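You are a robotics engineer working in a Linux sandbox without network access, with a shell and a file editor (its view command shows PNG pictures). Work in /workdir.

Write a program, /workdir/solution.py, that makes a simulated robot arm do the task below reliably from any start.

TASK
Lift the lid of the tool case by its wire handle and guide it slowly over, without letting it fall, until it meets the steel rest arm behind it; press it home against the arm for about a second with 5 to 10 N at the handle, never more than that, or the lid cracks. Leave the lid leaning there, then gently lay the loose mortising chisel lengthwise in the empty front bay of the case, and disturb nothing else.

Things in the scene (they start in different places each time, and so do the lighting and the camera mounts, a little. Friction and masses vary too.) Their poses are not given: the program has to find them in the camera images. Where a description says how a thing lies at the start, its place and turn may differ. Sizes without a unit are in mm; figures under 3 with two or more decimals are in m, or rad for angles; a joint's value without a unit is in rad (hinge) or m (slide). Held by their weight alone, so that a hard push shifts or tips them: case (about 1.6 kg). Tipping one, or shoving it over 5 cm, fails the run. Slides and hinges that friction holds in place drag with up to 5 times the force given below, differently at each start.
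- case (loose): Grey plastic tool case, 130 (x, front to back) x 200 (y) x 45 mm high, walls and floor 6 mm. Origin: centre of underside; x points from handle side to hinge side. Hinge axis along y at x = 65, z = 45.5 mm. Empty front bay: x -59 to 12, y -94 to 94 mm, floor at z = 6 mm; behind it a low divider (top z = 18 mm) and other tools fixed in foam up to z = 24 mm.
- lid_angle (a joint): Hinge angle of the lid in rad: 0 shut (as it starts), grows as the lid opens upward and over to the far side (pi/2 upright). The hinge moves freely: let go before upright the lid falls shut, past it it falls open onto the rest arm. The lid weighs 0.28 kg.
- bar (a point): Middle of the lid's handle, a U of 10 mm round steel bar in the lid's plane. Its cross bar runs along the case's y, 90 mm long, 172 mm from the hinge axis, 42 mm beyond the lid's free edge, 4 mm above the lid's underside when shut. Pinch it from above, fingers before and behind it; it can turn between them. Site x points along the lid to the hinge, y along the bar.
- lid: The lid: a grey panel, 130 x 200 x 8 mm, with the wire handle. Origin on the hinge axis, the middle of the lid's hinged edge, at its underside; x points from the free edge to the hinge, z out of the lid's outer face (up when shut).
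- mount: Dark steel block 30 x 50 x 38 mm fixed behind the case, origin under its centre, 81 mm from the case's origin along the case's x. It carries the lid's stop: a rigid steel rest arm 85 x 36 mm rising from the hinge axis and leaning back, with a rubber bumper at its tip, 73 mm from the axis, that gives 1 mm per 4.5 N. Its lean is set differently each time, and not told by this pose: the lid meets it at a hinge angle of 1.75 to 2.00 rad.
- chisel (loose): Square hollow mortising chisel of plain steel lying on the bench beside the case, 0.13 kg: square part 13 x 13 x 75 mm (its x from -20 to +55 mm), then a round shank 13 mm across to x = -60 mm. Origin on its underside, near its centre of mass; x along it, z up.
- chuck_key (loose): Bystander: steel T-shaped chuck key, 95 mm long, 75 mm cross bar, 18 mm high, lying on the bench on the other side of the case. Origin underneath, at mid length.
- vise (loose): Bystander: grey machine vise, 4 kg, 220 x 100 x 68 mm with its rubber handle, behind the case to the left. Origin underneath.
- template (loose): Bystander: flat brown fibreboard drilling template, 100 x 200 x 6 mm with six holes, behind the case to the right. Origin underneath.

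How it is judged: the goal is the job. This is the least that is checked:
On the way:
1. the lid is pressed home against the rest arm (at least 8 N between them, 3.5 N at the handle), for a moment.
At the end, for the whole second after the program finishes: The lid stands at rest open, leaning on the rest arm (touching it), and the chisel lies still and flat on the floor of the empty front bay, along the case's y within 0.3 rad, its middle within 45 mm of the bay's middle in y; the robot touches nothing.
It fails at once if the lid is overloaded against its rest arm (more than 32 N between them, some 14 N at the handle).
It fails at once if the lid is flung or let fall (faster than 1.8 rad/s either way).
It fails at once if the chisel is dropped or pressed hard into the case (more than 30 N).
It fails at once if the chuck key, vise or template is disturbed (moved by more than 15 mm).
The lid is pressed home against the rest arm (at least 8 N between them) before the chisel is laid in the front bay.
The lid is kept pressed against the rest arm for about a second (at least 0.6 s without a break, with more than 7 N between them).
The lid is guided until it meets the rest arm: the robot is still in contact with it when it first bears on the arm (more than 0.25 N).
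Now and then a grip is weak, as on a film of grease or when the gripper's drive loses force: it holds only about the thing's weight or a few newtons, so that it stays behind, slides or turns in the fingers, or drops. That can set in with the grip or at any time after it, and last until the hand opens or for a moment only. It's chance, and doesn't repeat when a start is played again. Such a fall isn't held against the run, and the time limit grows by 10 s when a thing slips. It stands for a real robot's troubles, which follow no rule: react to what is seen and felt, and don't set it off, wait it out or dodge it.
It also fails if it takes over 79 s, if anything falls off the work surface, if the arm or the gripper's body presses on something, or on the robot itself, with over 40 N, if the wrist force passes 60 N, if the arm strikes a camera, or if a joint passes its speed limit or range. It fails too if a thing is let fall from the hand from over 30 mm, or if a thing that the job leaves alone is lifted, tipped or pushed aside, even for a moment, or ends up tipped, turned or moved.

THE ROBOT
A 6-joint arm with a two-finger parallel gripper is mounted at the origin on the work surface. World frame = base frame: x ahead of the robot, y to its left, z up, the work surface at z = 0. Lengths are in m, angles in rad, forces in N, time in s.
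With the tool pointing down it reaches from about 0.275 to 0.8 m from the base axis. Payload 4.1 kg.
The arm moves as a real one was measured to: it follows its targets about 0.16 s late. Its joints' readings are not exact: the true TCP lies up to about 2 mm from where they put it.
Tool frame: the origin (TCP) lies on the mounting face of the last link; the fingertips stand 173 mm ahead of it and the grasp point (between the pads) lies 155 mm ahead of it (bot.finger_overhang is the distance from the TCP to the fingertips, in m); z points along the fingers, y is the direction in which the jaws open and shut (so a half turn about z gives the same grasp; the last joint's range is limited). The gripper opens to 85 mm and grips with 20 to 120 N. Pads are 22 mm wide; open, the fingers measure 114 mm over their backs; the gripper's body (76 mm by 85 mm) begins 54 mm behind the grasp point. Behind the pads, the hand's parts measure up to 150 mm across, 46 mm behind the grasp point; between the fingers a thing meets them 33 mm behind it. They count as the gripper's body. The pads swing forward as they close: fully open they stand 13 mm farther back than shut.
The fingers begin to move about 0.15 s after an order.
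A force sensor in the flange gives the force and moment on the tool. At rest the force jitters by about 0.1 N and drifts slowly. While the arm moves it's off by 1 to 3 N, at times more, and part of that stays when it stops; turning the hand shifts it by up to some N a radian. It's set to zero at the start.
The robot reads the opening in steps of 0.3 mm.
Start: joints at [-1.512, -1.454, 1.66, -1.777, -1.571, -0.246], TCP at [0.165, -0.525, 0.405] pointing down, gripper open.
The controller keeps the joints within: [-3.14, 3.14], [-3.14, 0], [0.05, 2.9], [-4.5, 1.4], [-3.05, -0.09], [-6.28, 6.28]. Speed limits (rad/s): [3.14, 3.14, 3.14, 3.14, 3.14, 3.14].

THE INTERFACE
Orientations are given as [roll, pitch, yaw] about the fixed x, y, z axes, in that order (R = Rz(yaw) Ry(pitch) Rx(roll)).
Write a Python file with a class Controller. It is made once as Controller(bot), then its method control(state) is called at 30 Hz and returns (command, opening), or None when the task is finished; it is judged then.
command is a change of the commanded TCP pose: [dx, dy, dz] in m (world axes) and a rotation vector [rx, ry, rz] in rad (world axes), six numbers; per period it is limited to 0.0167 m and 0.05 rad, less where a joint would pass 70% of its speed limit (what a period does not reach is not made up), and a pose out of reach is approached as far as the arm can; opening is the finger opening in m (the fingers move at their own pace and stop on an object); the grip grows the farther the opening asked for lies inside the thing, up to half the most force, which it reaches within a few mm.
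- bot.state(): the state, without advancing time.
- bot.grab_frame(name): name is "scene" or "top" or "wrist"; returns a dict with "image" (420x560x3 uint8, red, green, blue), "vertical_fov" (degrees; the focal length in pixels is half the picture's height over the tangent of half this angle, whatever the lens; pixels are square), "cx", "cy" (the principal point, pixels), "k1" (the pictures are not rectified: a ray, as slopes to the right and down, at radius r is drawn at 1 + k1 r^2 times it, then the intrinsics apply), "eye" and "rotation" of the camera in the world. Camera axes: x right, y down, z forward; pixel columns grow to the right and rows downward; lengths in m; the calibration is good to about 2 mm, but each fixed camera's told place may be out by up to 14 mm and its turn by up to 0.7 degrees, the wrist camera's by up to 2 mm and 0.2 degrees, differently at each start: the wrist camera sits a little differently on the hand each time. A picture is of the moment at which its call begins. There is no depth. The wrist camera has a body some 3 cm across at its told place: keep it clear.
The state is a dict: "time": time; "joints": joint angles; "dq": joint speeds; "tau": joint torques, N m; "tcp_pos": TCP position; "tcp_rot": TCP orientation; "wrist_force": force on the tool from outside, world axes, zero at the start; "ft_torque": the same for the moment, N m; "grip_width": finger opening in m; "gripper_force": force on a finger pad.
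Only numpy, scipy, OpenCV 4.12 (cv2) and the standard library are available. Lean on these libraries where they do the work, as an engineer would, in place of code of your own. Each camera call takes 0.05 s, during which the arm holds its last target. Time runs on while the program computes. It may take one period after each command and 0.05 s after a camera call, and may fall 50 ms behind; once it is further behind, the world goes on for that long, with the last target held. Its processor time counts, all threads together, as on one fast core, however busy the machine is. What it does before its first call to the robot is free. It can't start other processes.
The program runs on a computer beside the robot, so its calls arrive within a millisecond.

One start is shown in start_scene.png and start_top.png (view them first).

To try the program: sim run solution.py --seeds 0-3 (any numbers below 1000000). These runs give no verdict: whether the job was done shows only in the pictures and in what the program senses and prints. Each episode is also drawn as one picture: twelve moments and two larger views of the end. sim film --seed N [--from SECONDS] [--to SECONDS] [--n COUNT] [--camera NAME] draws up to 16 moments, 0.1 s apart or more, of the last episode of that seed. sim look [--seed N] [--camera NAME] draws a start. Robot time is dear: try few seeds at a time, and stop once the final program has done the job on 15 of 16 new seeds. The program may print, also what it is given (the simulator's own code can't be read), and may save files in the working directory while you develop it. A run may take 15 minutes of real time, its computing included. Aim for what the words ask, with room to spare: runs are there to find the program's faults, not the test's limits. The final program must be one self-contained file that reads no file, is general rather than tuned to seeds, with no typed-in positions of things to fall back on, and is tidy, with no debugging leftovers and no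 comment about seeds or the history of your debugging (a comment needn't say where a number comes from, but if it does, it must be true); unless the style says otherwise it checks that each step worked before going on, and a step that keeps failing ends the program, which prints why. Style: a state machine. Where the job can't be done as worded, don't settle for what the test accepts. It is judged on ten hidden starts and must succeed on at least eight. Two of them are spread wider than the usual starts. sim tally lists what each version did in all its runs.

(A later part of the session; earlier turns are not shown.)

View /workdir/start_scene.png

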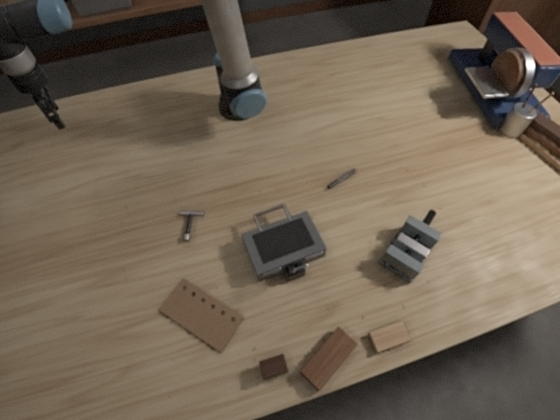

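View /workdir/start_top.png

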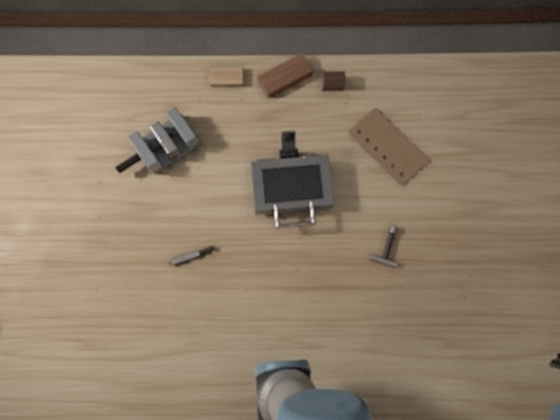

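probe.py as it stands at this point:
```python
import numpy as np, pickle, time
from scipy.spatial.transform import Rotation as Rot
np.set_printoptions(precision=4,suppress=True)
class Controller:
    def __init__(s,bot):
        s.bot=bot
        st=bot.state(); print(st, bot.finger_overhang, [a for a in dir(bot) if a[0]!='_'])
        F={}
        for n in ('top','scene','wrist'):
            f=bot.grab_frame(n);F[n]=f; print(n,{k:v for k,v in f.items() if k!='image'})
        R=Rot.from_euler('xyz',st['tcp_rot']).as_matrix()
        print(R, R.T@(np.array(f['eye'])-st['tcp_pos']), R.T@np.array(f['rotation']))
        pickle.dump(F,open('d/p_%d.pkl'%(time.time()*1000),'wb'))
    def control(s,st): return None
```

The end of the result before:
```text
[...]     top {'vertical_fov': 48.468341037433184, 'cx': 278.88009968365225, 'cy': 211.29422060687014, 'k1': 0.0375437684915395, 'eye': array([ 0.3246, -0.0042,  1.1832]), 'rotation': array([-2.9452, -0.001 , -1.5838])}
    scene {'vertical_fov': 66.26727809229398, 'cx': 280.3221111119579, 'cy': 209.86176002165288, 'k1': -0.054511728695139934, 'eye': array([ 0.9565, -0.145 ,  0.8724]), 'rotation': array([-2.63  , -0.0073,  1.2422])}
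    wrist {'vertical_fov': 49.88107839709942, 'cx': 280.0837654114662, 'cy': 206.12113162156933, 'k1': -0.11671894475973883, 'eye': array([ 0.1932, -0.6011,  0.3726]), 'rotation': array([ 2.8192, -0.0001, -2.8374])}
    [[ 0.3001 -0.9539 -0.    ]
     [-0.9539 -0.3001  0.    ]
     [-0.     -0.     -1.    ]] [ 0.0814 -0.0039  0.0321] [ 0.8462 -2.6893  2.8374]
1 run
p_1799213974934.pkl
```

```bash
cd /workdir; for s in $(seq 12 35); do sim look --seed $s --camera top >/dev/null; done; cat > vis0.py <<'E'
import cv2,numpy as np
I=[cv2.imread(f'pics/look_{i}.png') for i in list(range(1,13))+list(range(14,38))]
out=[];o2=[]
for im in I:
    f=cv2.GaussianBlur(im.astype(np.float32),(0,0),0.7)+4
    c=np.log(f[...,2]/f[...,0])
    m=np.median(c[100:340])
    out.append(np.clip(c/m*200,0,255).astype(np.uint8)[80:330,80:480]); o2.append(im[80:330,80:480])
cv2.imwrite('m.png',np.vstack([np.hstack(out[i*4:i*4+4]) for i in range(6)]))
cv2.imwrite('m2.png',np.vstack([np.hstack(o2[i*4:i*4+4]) for i in range(3,9)]))
E
python3 vis0.py
```

View /workdir/m.png

View /workdir/m2.png

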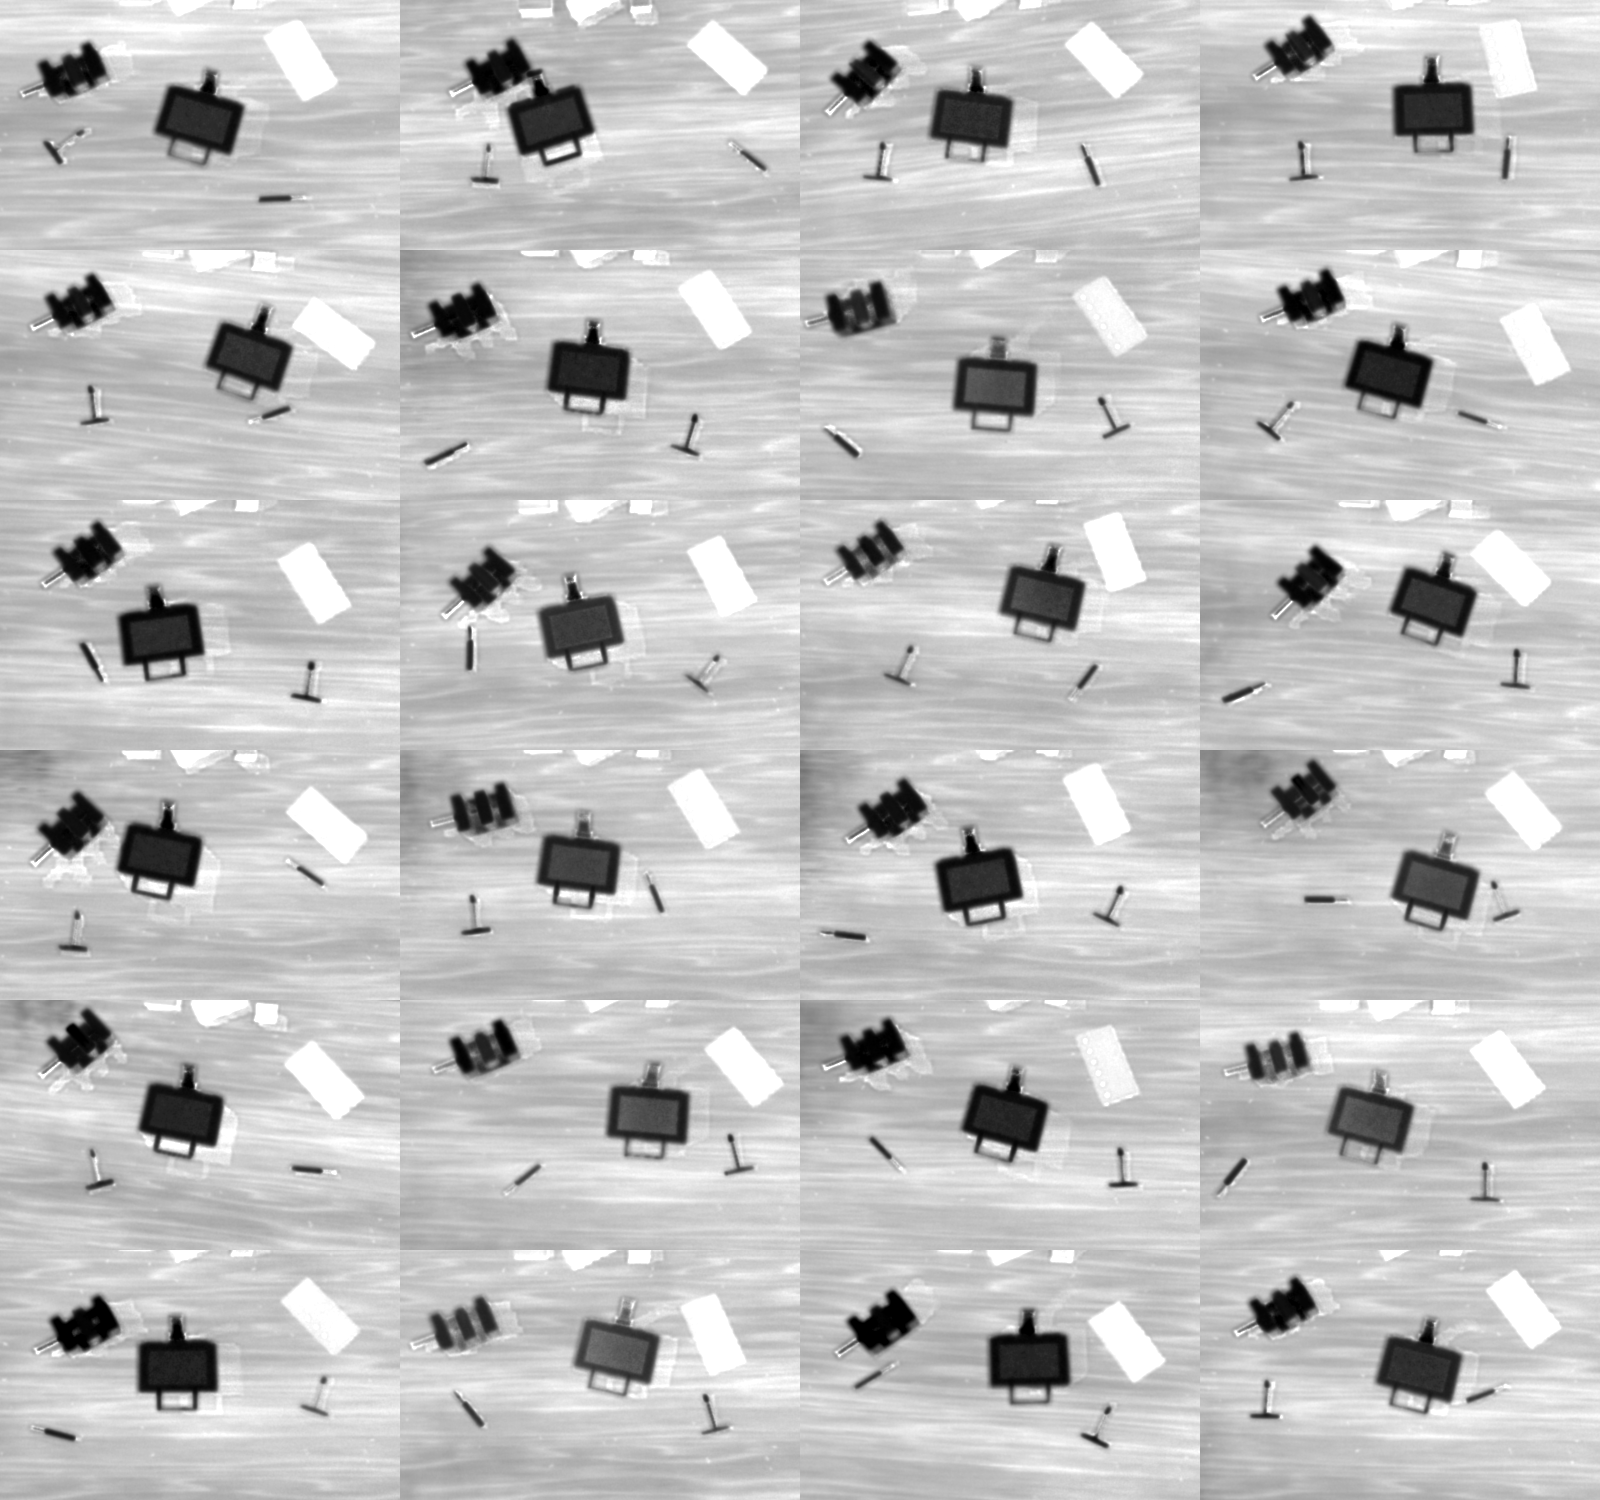

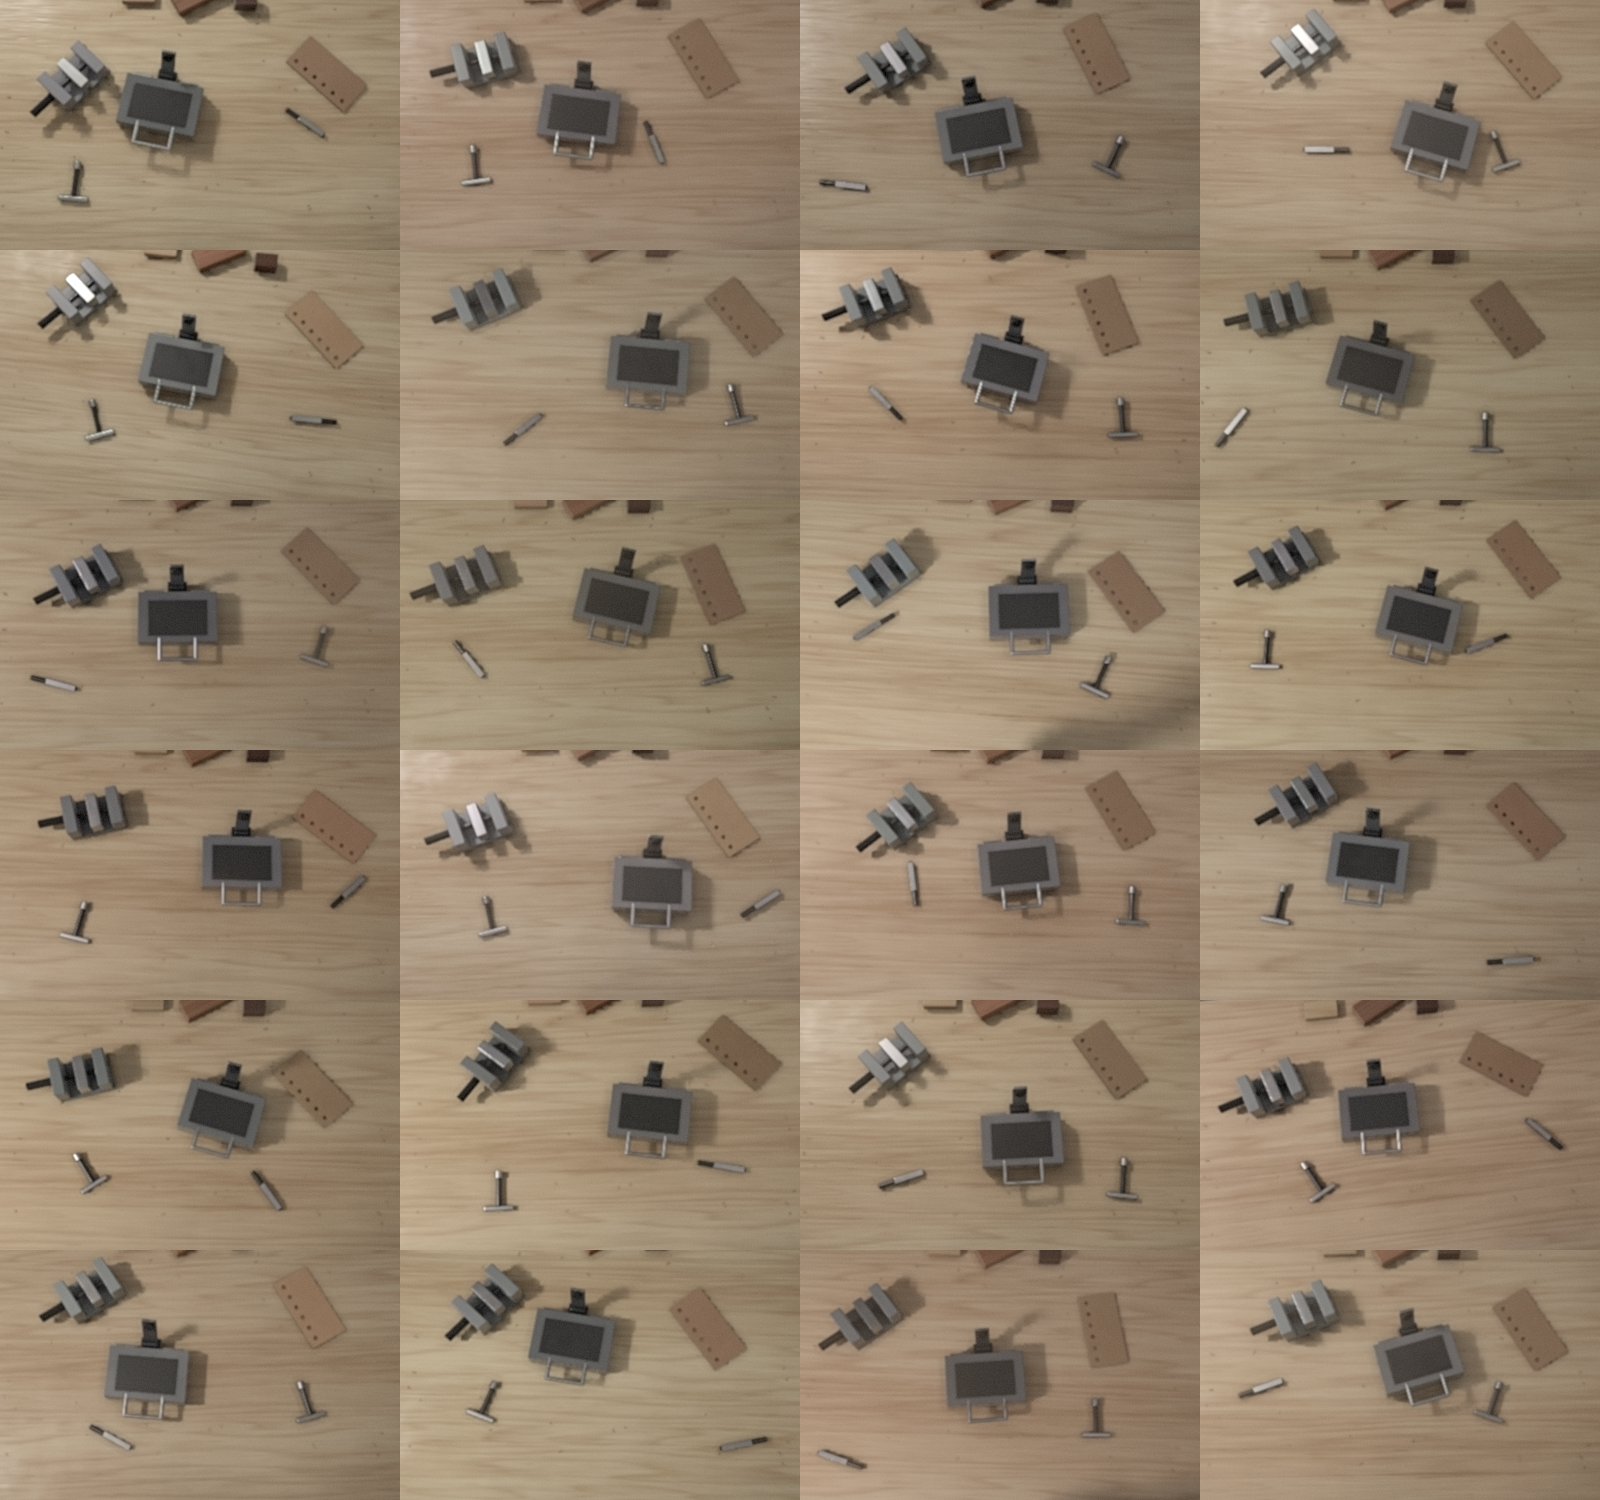

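```bash
cd /workdir; cat > vis.py <<'E'
import cv2
import numpy as np
from scipy.spatial.transform import Rotation
cv2.setNumThreads(1)
def rot_z(a):
    return Rotation.from_euler("z", a).as_matrix()
class View:
    def __init__(self, frame):
        self.image = frame["image"]
        self.eye = np.asarray(frame["eye"], float)
        self.rot = Rotation.from_euler("xyz", frame["rotation"]).as_matrix()
        self.focal = 0.5 * self.image.shape[0] / np.tan(np.radians(frame["vertical_fov"]) / 2)
        self.centre = np.array([frame["cx"], frame["cy"]])
        self.k1 = frame["k1"]
    def project(self, points):
        p = (points - self.eye) @ self.rot
        s = p[..., :2] / p[..., 2:]
        r2 = np.minimum((s * s).sum(-1, keepdims=True), 1.0)
        return self.centre + self.focal * s * (1 + self.k1 * r2)
    def sample(self, layer, points):
        uv = self.project(points).astype(np.float32)
        return cv2.remap(layer, uv[..., 0], uv[..., 1], cv2.INTER_LINEAR, borderMode=cv2.BORDER_REPLICATE)
    def layers(self):
        f = cv2.GaussianBlur(self.image.astype(np.float32), (0, 0), 0.7) + 4
        warmth = np.log(f[..., 0] / f[..., 2])
        lum = f.mean(-1)
        wood = np.percentile(warmth[::4, ::4], 65)
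        grey = np.clip((0.85 - warmth / wood) / 0.45, 0, 1)
        bench = np.median(lum[warmth > 0.85 * wood])
        dark = np.clip((0.62 - lum / bench) / 0.2, 0, 1)
        return grey.astype(np.float32), dark.astype(np.float32)
def grid(lo, hi, z, step):
    x, y = np.meshgrid(np.arange(lo[0], hi[0], step), np.arange(lo[1], hi[1], step), indexing="ij")
    return np.stack([x, y, np.full_like(x, z)], -1)
def box_kernel(boxes, yaw, step):
    reach = max(np.hypot(max(map(abs, b[:2])), max(map(abs, b[2:4]))) for b in boxes)
    n = int(reach / step) + 1
    i, j = np.mgrid[-n:n + 1, -n:n + 1] * step
    u, v = i * np.cos(yaw) + j * np.sin(yaw), j * np.cos(yaw) - i * np.sin(yaw)
    k = np.zeros(u.shape, np.float32)
    for x0, x1, y0, y1, w in boxes:
        m = np.clip(np.minimum(u - x0, x1 - u) / step + .5, 0, 1) * np.clip(np.minimum(v - y0, y1 - v) / step + .5, 0, 1)
        k += w * m / m.sum()
    return k
def match(maps, shapes, yaws, step):
    best = np.full(maps[0].shape, -np.inf, np.float32); arg = np.zeros_like(best)
    for yaw in yaws:
        s = sum(cv2.filter2D(m, -1, box_kernel(b, yaw, step)) for m, b in zip(maps, shapes))
        arg[s > best] = yaw
        best = np.maximum(best, s)
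    return best, arg
CASE_SHAPE = [(-.065, .065, -.1, .1, .5), (-.065,-.05,-.1,.1,.125),(.05,.065,-.1,.1,.125),(-.065,.065,.085,.1,.125),(-.065,.065,-.1,-.085,.125),
   (-.09, -.07, -.1, .1, -.2), (.07, .09, -.1, .1, -.2), (-.065, .065, .105, .125, -.2), (-.065, .065, -.125, -.105, -.2)]
def find_case(view):
    grey, _ = view.layers()
    pts = grid((.3, -.4), (.85, .4), .0535, .005)
    best, arg = match([view.sample(grey, pts)], [CASE_SHAPE], np.arange(-1.2, 1.21, .05), .005)
    i = np.unravel_index(best.argmax(), best.shape)
    return pts[i][:2], arg[i], best[i]
CH_GREY = [(-.02, .055, -.005, .005, .6)]
CH_ANY = [(-.06, -.02, -.005, .005, .4), (-.06, 0, .012, .026, -.4), (-.06, 0, -.026, -.012, -.4),(0,.055, .012, .026, -.4), (0, .055, -.026, -.012, -.4),
   (-.082, -.067, -.015, .015, -.25), (.062, .077, -.015, .015, -.25)]
def find_chisel(view):
    grey, dark = view.layers()
    pts = grid((.2, -.55), (.8, .55), .01, .003)
    g=view.sample(grey, pts); a=np.maximum(g,view.sample(dark, pts))
    best, arg = match([g,a], [CH_GREY,CH_ANY], np.arange(-np.pi, np.pi, np.pi/24), .003)
    out=[]
    for k in range(3):
        i = np.unravel_index(best.argmax(), best.shape)
        out.append((pts[i][:2], arg[i], best[i]))
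        best[np.linalg.norm(pts-pts[i],axis=-1)<.07]=-9
    return out
E
cat > t1.py <<'E'
from vis import *
import pickle,glob,time
F=pickle.load(open(glob.glob('d/p_*')[0],'rb'))['top']
o=[]
for i in list(range(1,13))+list(range(14,38)):
    im=cv2.imread(f'pics/look_{i}.png'); F['image']=im[...,::-1].copy(); v=View(F)
    t=time.process_time();c=find_case(v);t1=time.process_time();ch=find_chisel(v);t2=time.process_time()
    print(i,np.round(c[0],3),'%.2f %.2f'%c[1:],np.round(ch[0][0],3),[round(float(x[2]),2) for x in ch],'%.2f %.2f'%(t1-t,t2-t1))
    P=np.array([[-.065,-.1,.0535],[.065,-.1,.0535],[.065,.1,.0535],[-.065,.1,.0535]])@rot_z(c[1]).T+[*c[0],0]
    cv2.polylines(im,[v.project(P).astype(int)],True,(0,255,0))
    P=np.array([[-.06,0,.01],[.055,0,.01]])@rot_z(ch[0][1]).T+[*ch[0][0],0];p=v.project(P).astype(int)
    cv2.arrowedLine(im,p[0],p[1],(0,0,255))
    o.append(im[110:310,90:470])
cv2.imwrite('m.png',np.vstack([np.hstack(o[i*4:i*4+4]) for i in range(9)]))
E
python3 t1.py
```

View /workdir/m.png

```text
1 [ 0.58 -0.01] -0.30 0.88 [ 0.386 -0.211] [0.9, 0.54, 0.3] 0.14 0.63
2 [0.585 0.11 ] 0.30 0.82 [ 0.488 -0.385] [0.83, 0.62, 0.5] 0.16 0.67
3 [0.585 0.06 ] -0.15 0.84 [ 0.467 -0.238] [0.83, 0.77, 0.51] 0.15 0.66
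4 [ 0.605 -0.095] 0.05 0.87 [ 0.485 -0.28 ] [0.86, 0.61, 0.35] 0.15 0.66
5 [ 0.615 -0.135] -0.35 0.82 [ 0.473 -0.19 ] [0.83, 0.68, 0.55] 0.16 0.66
6 [0.58 0.02] -0.15 0.86 [0.2   0.008] [0.93, 0.87, 0.65] 0.16 0.64
7 [0.54 0.  ] -0.10 0.88 [0.407 0.383] [0.82, 0.54, 0.41] 0.10 0.49
8 [0.57 0.02] -0.30 0.87 [ 0.458 -0.208] [0.83, 0.64, 0.5] 0.13 0.55
9 [0.545 0.085] 0.15 0.88 [0.485 0.263] [0.92, 0.5, 0.43] 0.17 0.69
10 [0.565 0.04 ] 0.20 0.80 [0.515 0.32 ] [0.85, 0.43, 0.39] 0.17 0.58
11 [ 0.635 -0.115] -0.25 0.84 [ 0.431 -0.22 ] [0.81, 0.44, 0.32] 0.11 0.47
12 [ 0.625 -0.095] -0.35 0.84 [0.407 0.383] [0.83, 0.8, 0.59] 0.12 0.46
14 [0.62 0.09] -0.20 0.86 [ 0.578 -0.283] [0.82, 0.54, 0.48] 0.18 0.69
15 [0.595 0.04 ] -0.15 0.86 [0.2   0.002] [0.94, 0.66, 0.57] 0.16 0.64
16 [0.555 0.045] 0.20 0.88 [0.428 0.38 ] [0.79, 0.53, 0.41] 0.11 0.54
17 [ 0.54 -0.1 ] -0.30 0.84 [0.515 0.176] [0.72, 0.48, 0.44] 0.14 0.53
18 [0.595 0.035] -0.20 0.85 [ 0.455 -0.295] [0.89, 0.53, 0.35] 0.13 0.48
19 [ 0.595 -0.13 ] -0.10 0.88 [0.443 0.179] [0.6, 0.51, 0.37] 0.11 0.52
20 [ 0.59  -0.025] -0.30 0.86 [0.506 0.281] [0.87, 0.5, 0.41] 0.13 0.65
21 [0.585 0.065] -0.30 0.82 [0.446 0.416] [0.78, 0.51, 0.37] 0.16 0.65
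22 [0.59  0.045] 0.00 0.87 [0.2  0.02] [0.83, 0.79, 0.38] 0.16 0.65
23 [ 0.63  -0.055] -0.25 0.81 [0.485 0.317] [0.76, 0.57, 0.3] 0.16 0.65
24 [ 0.605 -0.085] 0.00 0.86 [0.575 0.314] [0.78, 0.5, 0.38] 0.16 0.65
25 [ 0.585 -0.055] -0.25 0.83 [ 0.524 -0.229] [0.84, 0.48, 0.4] 0.16 0.66
26 [ 0.6   -0.115] -0.05 0.89 [ 0.527 -0.388] [0.83, 0.51, 0.35] 0.16 0.65
27 [ 0.545 -0.14 ] -0.05 0.83 [ 0.497 -0.418] [0.81, 0.57, 0.36] 0.15 0.68
28 [ 0.59  -0.055] 0.10 0.85 [0.2   0.008] [0.92, 0.83, 0.52] 0.11 0.46
29 [0.6  0.07] -0.15 0.87 [ 0.353 -0.283] [0.81, 0.5, 0.49] 0.14 0.65
30 [ 0.6   -0.065] -0.30 0.87 [ 0.401 -0.178] [0.84, 0.59, 0.41] 0.16 0.66
31 [ 0.6   -0.135] -0.15 0.86 [ 0.464 -0.319] [0.88, 0.52, 0.32] 0.12 0.55
32 [ 0.53  -0.065] 0.05 0.87 [0.44  0.236] [0.75, 0.48, 0.38] 0.13 0.58
33 [0.605 0.045] 0.10 0.82 [ 0.548 -0.379] [0.87, 0.56, 0.34] 0.15 0.60
34 [0.57 0.12] -0.10 0.89 [0.419 0.215] [0.67, 0.65, 0.38] 0.14 0.60
35 [0.66 0.06] -0.15 0.88 [ 0.395 -0.364] [0.81, 0.66, 0.5] 0.15 0.61
36 [0.56  0.025] 0.05 0.79 [0.365 0.386] [0.7, 0.61, 0.42] 0.15 0.63
37 [ 0.605 -0.055] 0.25 0.86 [0.545 0.347] [0.7, 0.4, 0.31] 0.15 0.63
```

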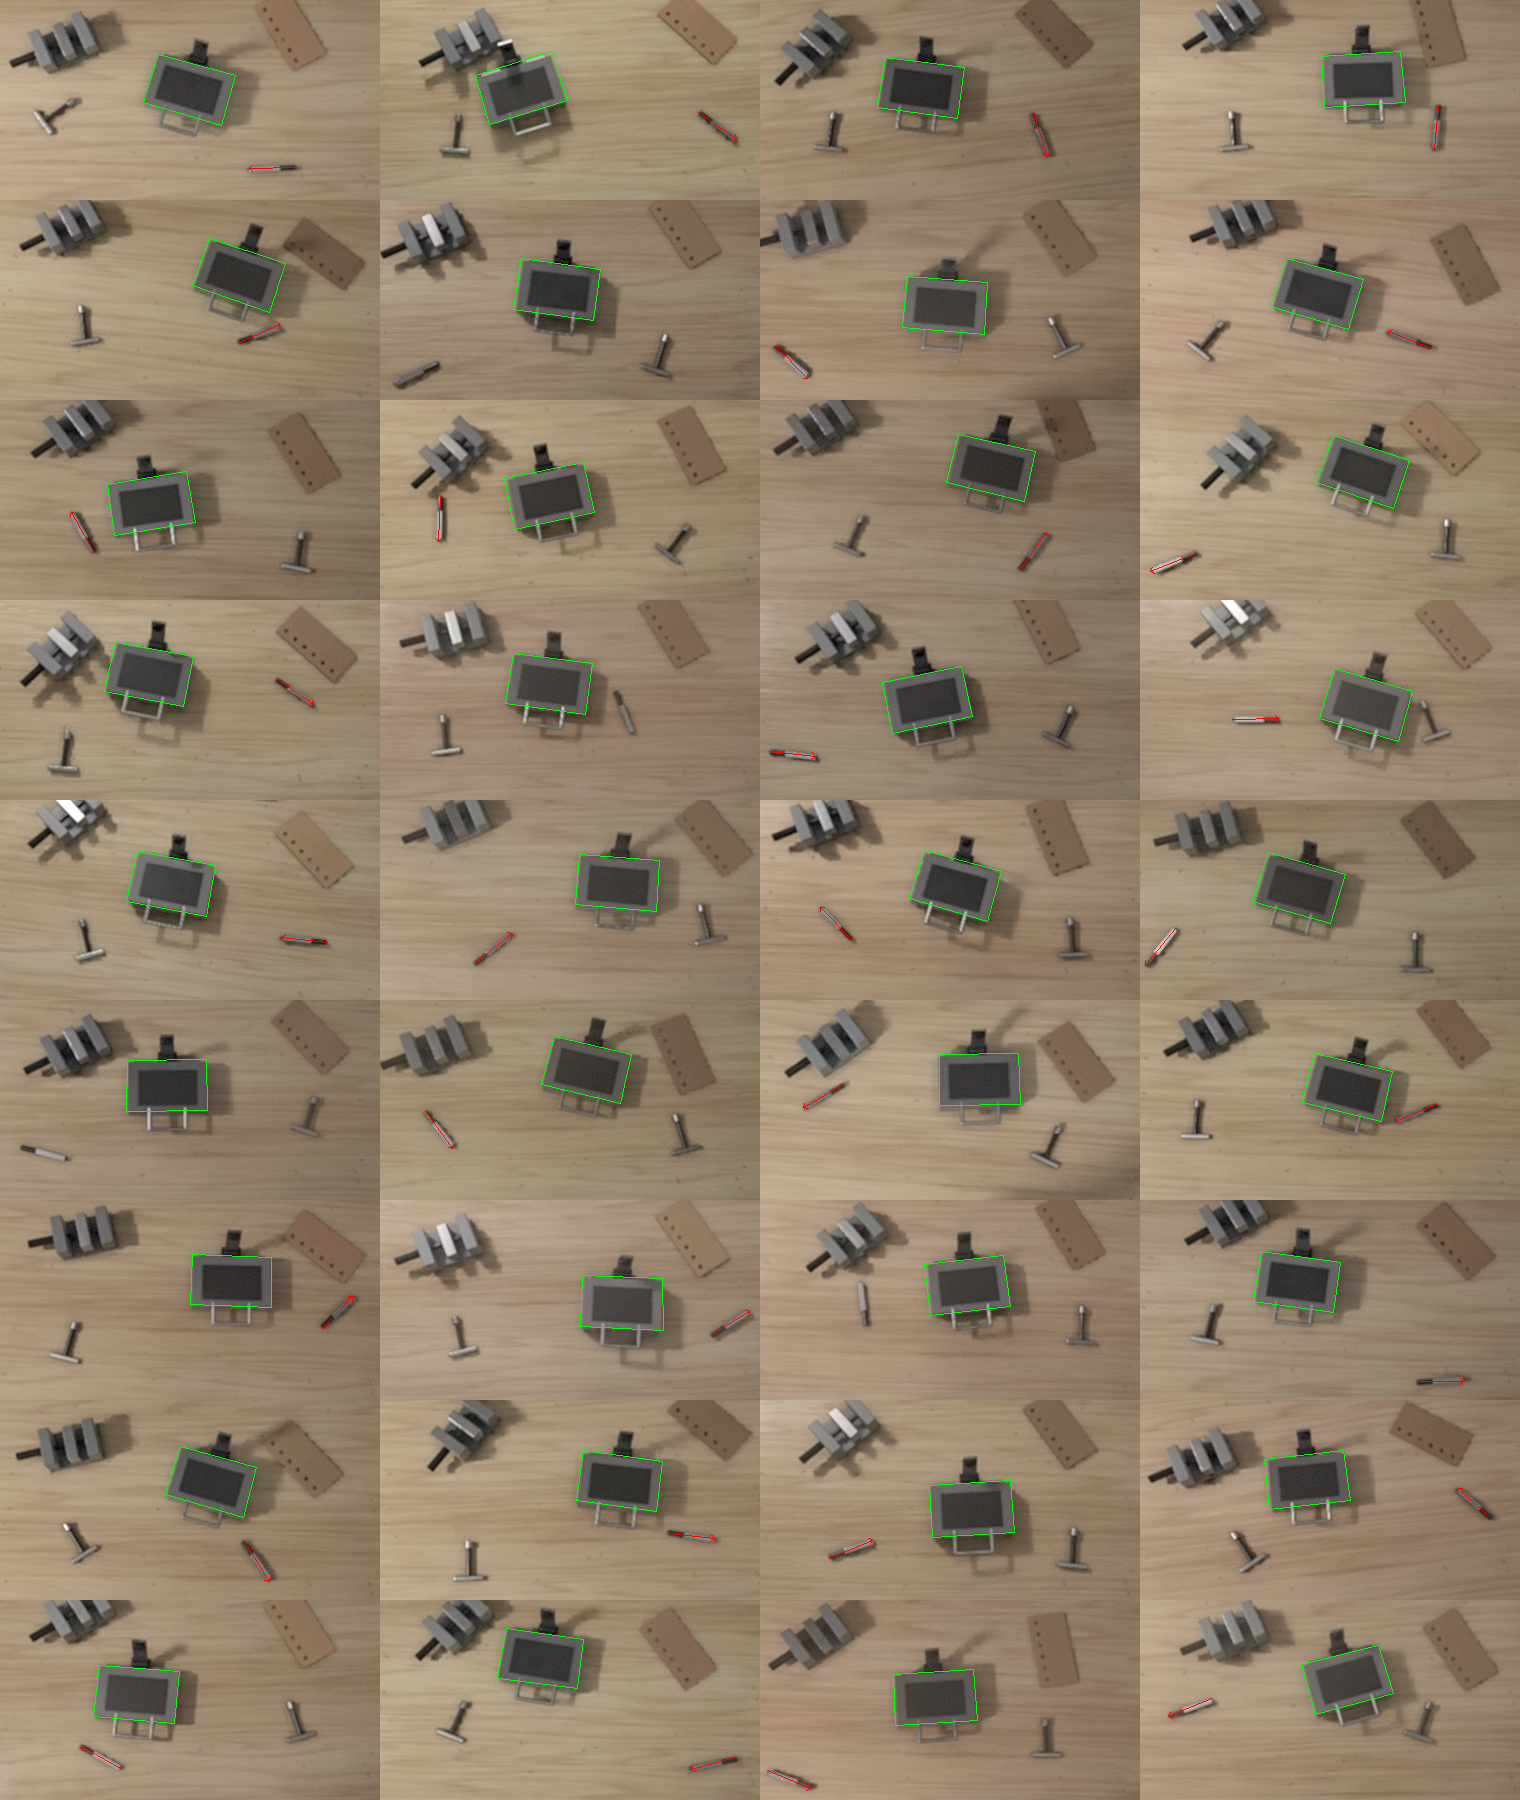

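```bash
cd /workdir; sed -i 's/^    out=\[\]$/    out=[]; best[np.linalg.norm(pts[...,:2],axis=-1)<.27]=-9/' vis.py; cat > p2.py <<'E'
import pickle,time
np.set_printoptions(precision=4,suppress=True,linewidth=200)
DT=1/30
def down(yaw): return rot_z(yaw)@np.diag([1.,-1,-1])
class Controller:
    def __init__(s,bot):
        s.bot=bot; s.st=bot.state(); s.pos=np.array(s.st['tcp_pos']); s.rot=Rotation.from_euler('xyz',s.st['tcp_rot']).as_matrix()
        s.opening=.085; s.g=s.run(); s.log=[]; s.F={}; s.tag=''
    def control(s,st):
        s.st=st; p,r=s.pos.copy(),s.rot.copy()
        s.log.append(dict(st,cmd=p,tag=s.tag,op=s.opening))
        try: next(s.g)
        except StopIteration:
            pickle.dump((s.F,s.log),open('d/q_%d.pkl'%(time.time()*1000),'wb')); return None
        return np.r_[s.pos-p,Rotation.from_matrix(s.rot@r.T).as_rotvec()],s.opening
    def move(s,p,yaw,v=.3):
        p0,r0=s.pos.copy(),s.rot.copy(); rv=Rotation.from_matrix(down(yaw)@r0.T).as_rotvec(); p=np.array(p)
        T=max(1.57*np.linalg.norm(p-p0)/v,1.57*np.linalg.norm(rv)/1.2,.3); n=int(T/DT)+1
        for i in range(1,n+1):
            a=.5-.5*np.cos(np.pi*i/n); s.pos=p0+a*(p-p0); s.rot=Rotation.from_rotvec(a*rv).as_matrix()@r0; yield
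    def wait(s,t):
        for i in range(int(t/DT)): yield
    def snap(s,n,c='wrist'):
        s.F[n]=s.bot.grab_frame(c); print(n,s.st['time'],s.pos-s.st['tcp_pos'],s.st['wrist_force']); return View(s.F[n])
    def run(s):
        v=s.snap('top','top'); c,y,_=find_case(v); ch=find_chisel(v); print(c,y,ch)
        s.F['c']=(c,y,ch)
        yield from s.move([*ch[0][0],.33],(ch[0][1]+np.pi)%np.pi-np.pi,.4); yield from s.wait(.5); s.snap('ch1')
        yield from s.move([*ch[0][0],.26],(ch[0][1]+np.pi)%np.pi-np.pi); yield from s.wait(.5); s.snap('ch2')
        yield from s.move([*ch[0][0],.36],(ch[0][1]+np.pi)%np.pi-np.pi)
        yield from s.move([*(c-.02*rot_z(y)[:2,0]),.37],y-np.pi/2); yield from s.wait(.5); s.snap('case1')
        s.opening=.034
        yield from s.move([*(c-.107*rot_z(y)[:2,0]),.26],y-np.pi/2); yield from s.wait(.7); s.snap('case2')
E
cat vis.py p2.py > probe.py; sim run probe.py --seeds 0-2
cat > t2.py <<'E'
import pickle,glob,cv2,numpy as np
R=[]
for f in sorted(glob.glob('d/q_*'))[-3:]:
    F,L=pickle.load(open(f,'rb')); R.append(np.hstack([F[k]['image'][...,::-1] for k in ('ch1','ch2','case1','case2')]))
cv2.imwrite('m.png',np.vstack(R))
E
python3 t2.py
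```

View /workdir/m.png

```text
seed 0: ran (8.76 s, 0.34 s of it while the program computed)
  peaks (forces smoothed over 0.04 s; joint_speed as a share of its limit): {'wrist_N': 1.67, 'joint_speed': 0.33}
  printed:
    top 0.0 [0. 0. 0.] [0. 0. 0.]
    [ 0.58 -0.01] -0.3 [(array([ 0.386, -0.211]), np.float32(1.5707964), np.float32(0.8956284)), (array([0.494, 0.35 ]), np.float32(-2.4870942), np.float32(0.54254425)), (array([0.569, 0.29 ]), np.float32(-0.7853982), np.float32(0.29694772))]
    ch1 2.4583 [ 0.  0. -0.] [ 0.7247 -0.3529 -0.629 ]
    ch2 3.375 [-0.      0.     -0.0001] [ 1.0895 -0.7465  0.3184]
    case1 5.8917 [ 0.  0. -0.] [ 2.2173 -1.6154 -0.4115]
    case2 7.4083 [-0.  0. -0.] [ 2.4299 -1.2581  0.059 ]
seed 1: ran (9.73 s, 0.28 s of it while the program computed)
  peaks (forces smoothed over 0.04 s; joint_speed as a share of its limit): {'wrist_N': 1.67, 'joint_speed': 0.56}
  printed:
    top 0.0 [0. 0. 0.] [0. 0. 0.]
    [0.575 0.14 ] 0.25 [(array([ 0.461, -0.364]), np.float32(-2.2252948), np.float32(0.79813874)), (array([0.434, 0.335]), np.float32(1.4398966), np.float32(0.52200997)), (array([0.524, 0.305]), np.float32(-3.5527137e-15), np.float32(0.36142215))]
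    ch1 2.2 [ 0.  0. -0.] [-3.3335 -0.499  -0.082 ]
    ch2 3.1167 [ 0.      0.     -0.0001] [-3.2519  0.0058  0.6246]
    case1 6.8667 [0. 0. 0.] [0.6262 0.2616 0.0229]
    case2 8.3833 [ 0. -0. -0.] [0.7261 0.1283 0.9108]
seed 2: ran (9.82 s, 0.53 s of it while the program computed)
  peaks (forces smoothed over 0.04 s; joint_speed as a share of its limit): {'wrist_N': 1.67, 'joint_speed': 0.56}
  printed:
    top 0.0 [0. 0. 0.] [0. 0. 0.]
    [0.6  0.06] -0.25 [(array([ 0.446, -0.232]), np.float32(-2.8797932), np.float32(0.8388195)), (array([0.536, 0.305]), np.float32(-0.1308997), np.float32(0.52539766)), (array([0.485, 0.353]), np.float32(1.4398966), np.float32(0.33026272))]
    ch1 3.2167 [ 0.  0. -0.] [-1.9508 -1.6072 -0.3004]
    ch2 4.1333 [ 0.      0.     -0.0001] [-1.3539 -1.0695  0.785 ]
    case1 6.95 [0. 0. 0.] [-0.0549 -1.1031 -0.3814]
    case2 8.4667 [ 0.  0. -0.] [-0.0472 -0.6993  0.5907]
seed 0 drawn, picture: /workdir/pics/film_4_0.png
seed 1 drawn, picture: /workdir/pics/film_4_1.png
seed 2 drawn, picture: /workdir/pics/film_4_2.png
3 run
```

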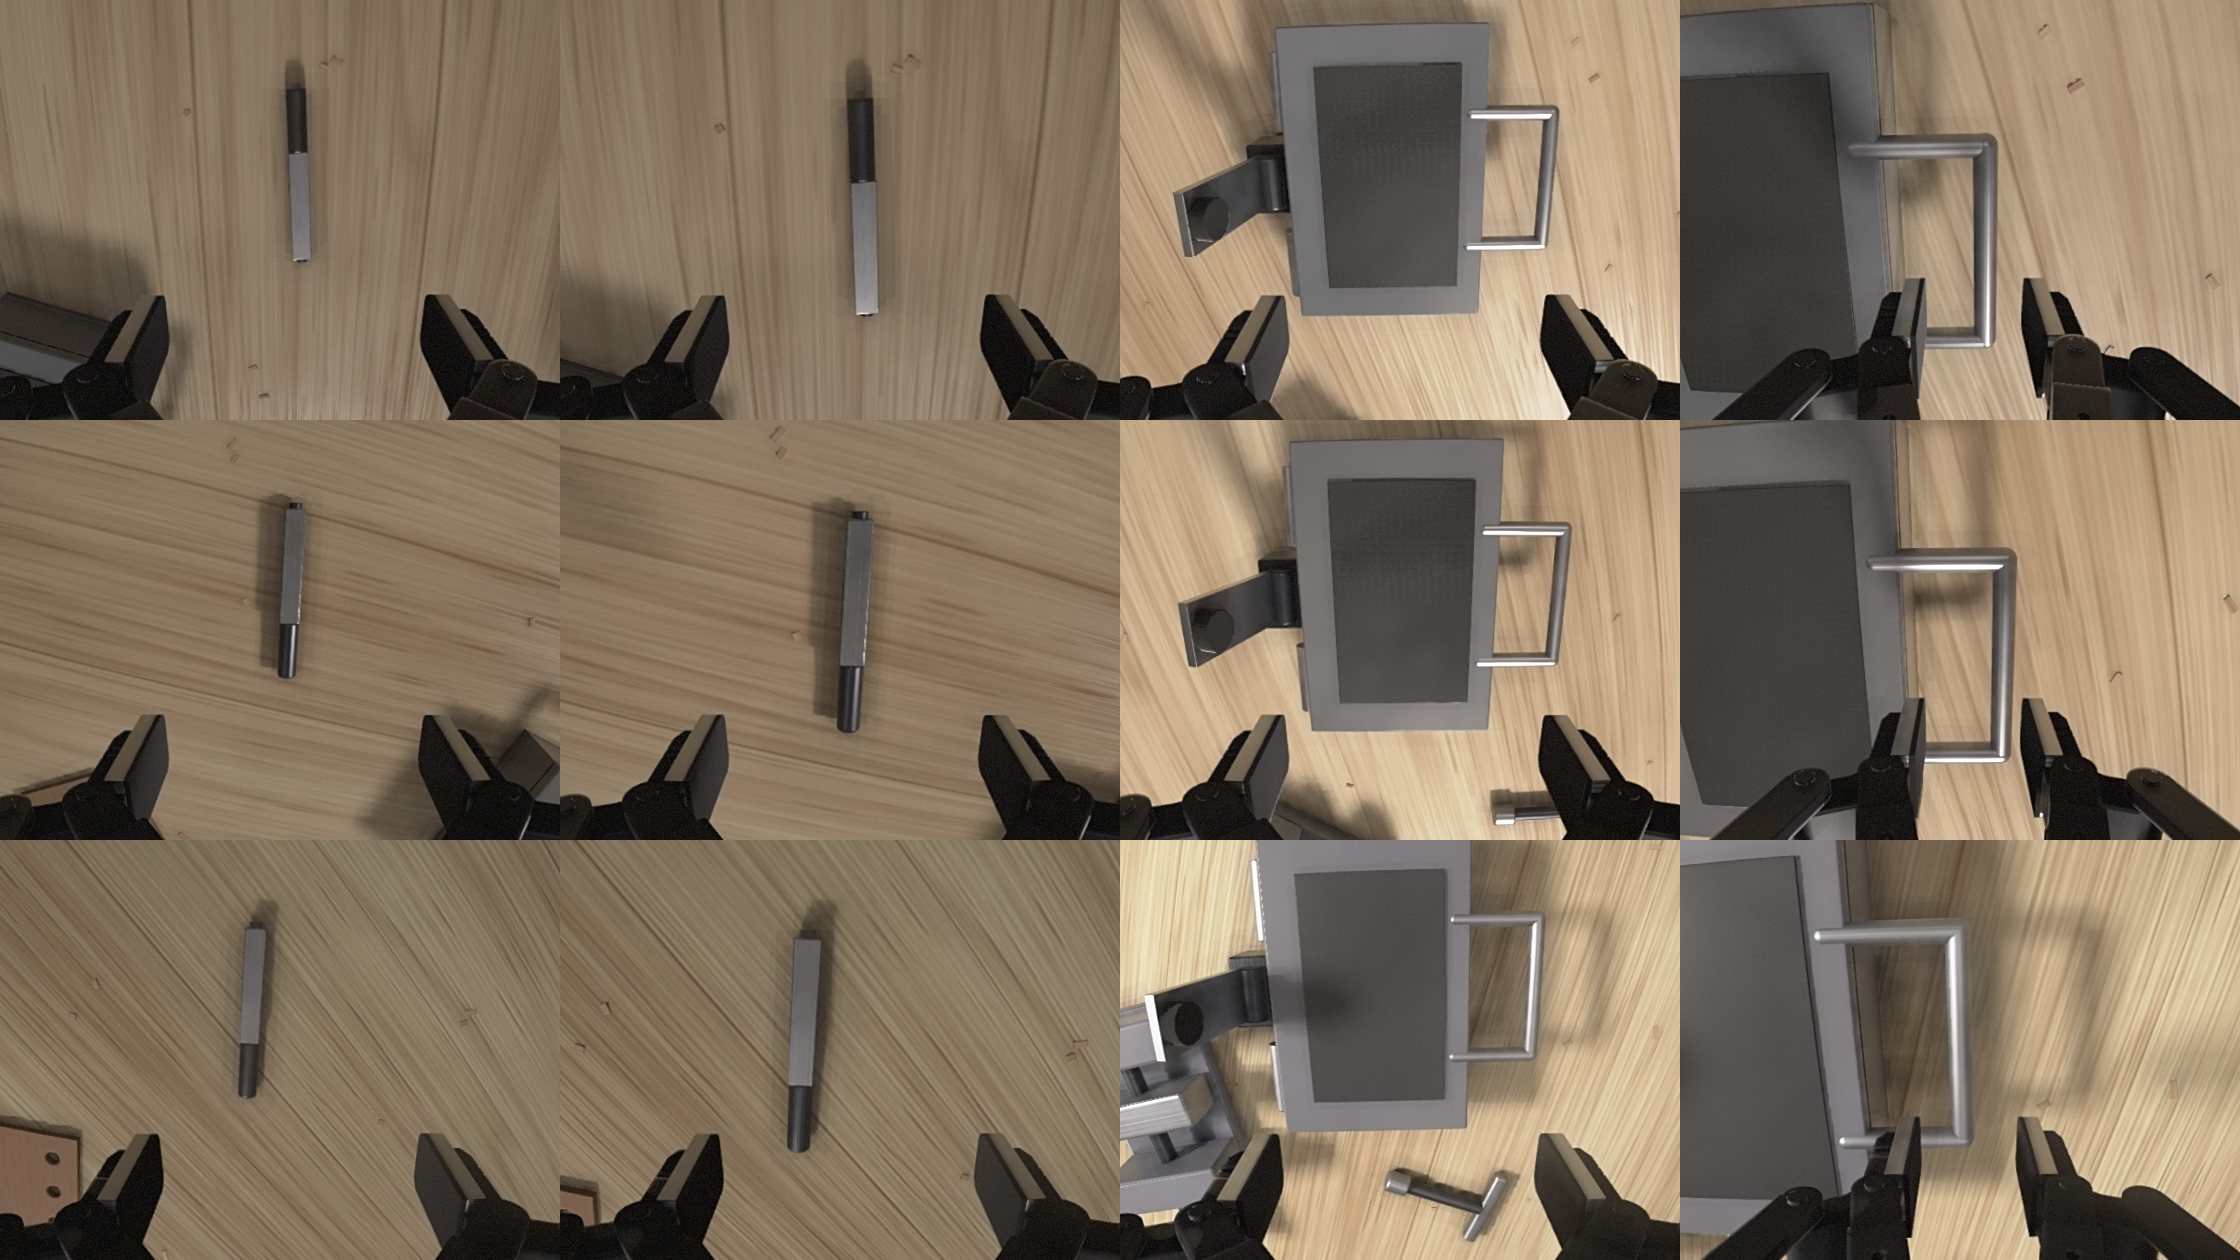

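```bash
cd /workdir; cat > plot.py <<'E'
import cv2,numpy as np
def plot(t,panels,fn='m.png',tags=None,W=1700,H=230):
    out=[];t=np.array(t)
    for name,Y in panels:
        Y=np.array(Y,float).reshape(len(t),-1); im=np.full((H,W,3),255,np.uint8)
        lo,hi=np.nanmin(Y),np.nanmax(Y); hi+=1e-9
        X=(60+(t-t[0])/(t[-1]-t[0])*(W-70))
        f=lambda y:H-18-(y-lo)/(hi-lo)*(H-30)
        st=10**np.floor(np.log10((hi-lo)/2)); st*= 1 if (hi-lo)/st<10 else 2
        for g in np.arange(np.ceil(lo/st)*st,hi,st):
            cv2.line(im,(60,int(f(g))),(W,int(f(g))),(225,)*3); cv2.putText(im,'%.4g'%round(g,6),(2,int(f(g))+4),0,.4,(0,0,0))
        for s in np.arange(np.ceil(t[0]),t[-1]):
            x=int(np.interp(s,t,X)); cv2.line(im,(x,0),(x,H),(225,)*3); cv2.putText(im,'%d'%s,(x,H-3),0,.4,(0,0,0))
        if tags:
            for i in range(1,len(t)):
                if tags[i]!=tags[i-1]: cv2.line(im,(int(X[i]),0),(int(X[i]),H),(150,150,150)); cv2.putText(im,tags[i],(int(X[i]),28),0,.4,(90,0,90))
        for k in range(Y.shape[1]):
            ok=np.isfinite(Y[:,k])
            cv2.polylines(im,[np.c_[X,f(Y[:,k])][ok].astype(np.int32)],False,[(0,0,220),(0,160,0),(220,0,0),(0,0,0),(0,150,200),(200,0,200)][k],1,cv2.LINE_AA)
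        cv2.putText(im,name,(70,12),0,.5,(0,0,0)); out.append(im)
    cv2.imwrite(fn,np.vstack(out))
E
cat > t3.py <<'E'
import pickle,glob
from plot import *
F,L=pickle.load(open(sorted(glob.glob('d/q_*'))[-3],'rb'))
g=lambda k:np.array([l[k] for l in L])
plot(g('time'),[('F',g('wrist_force')),('M',g('ft_torque')),('err',g('cmd')-g('tcp_pos')),('dq',g('dq')),('w',g('grip_width'))])
E
python3 t3.py
```

View /workdir/m.png

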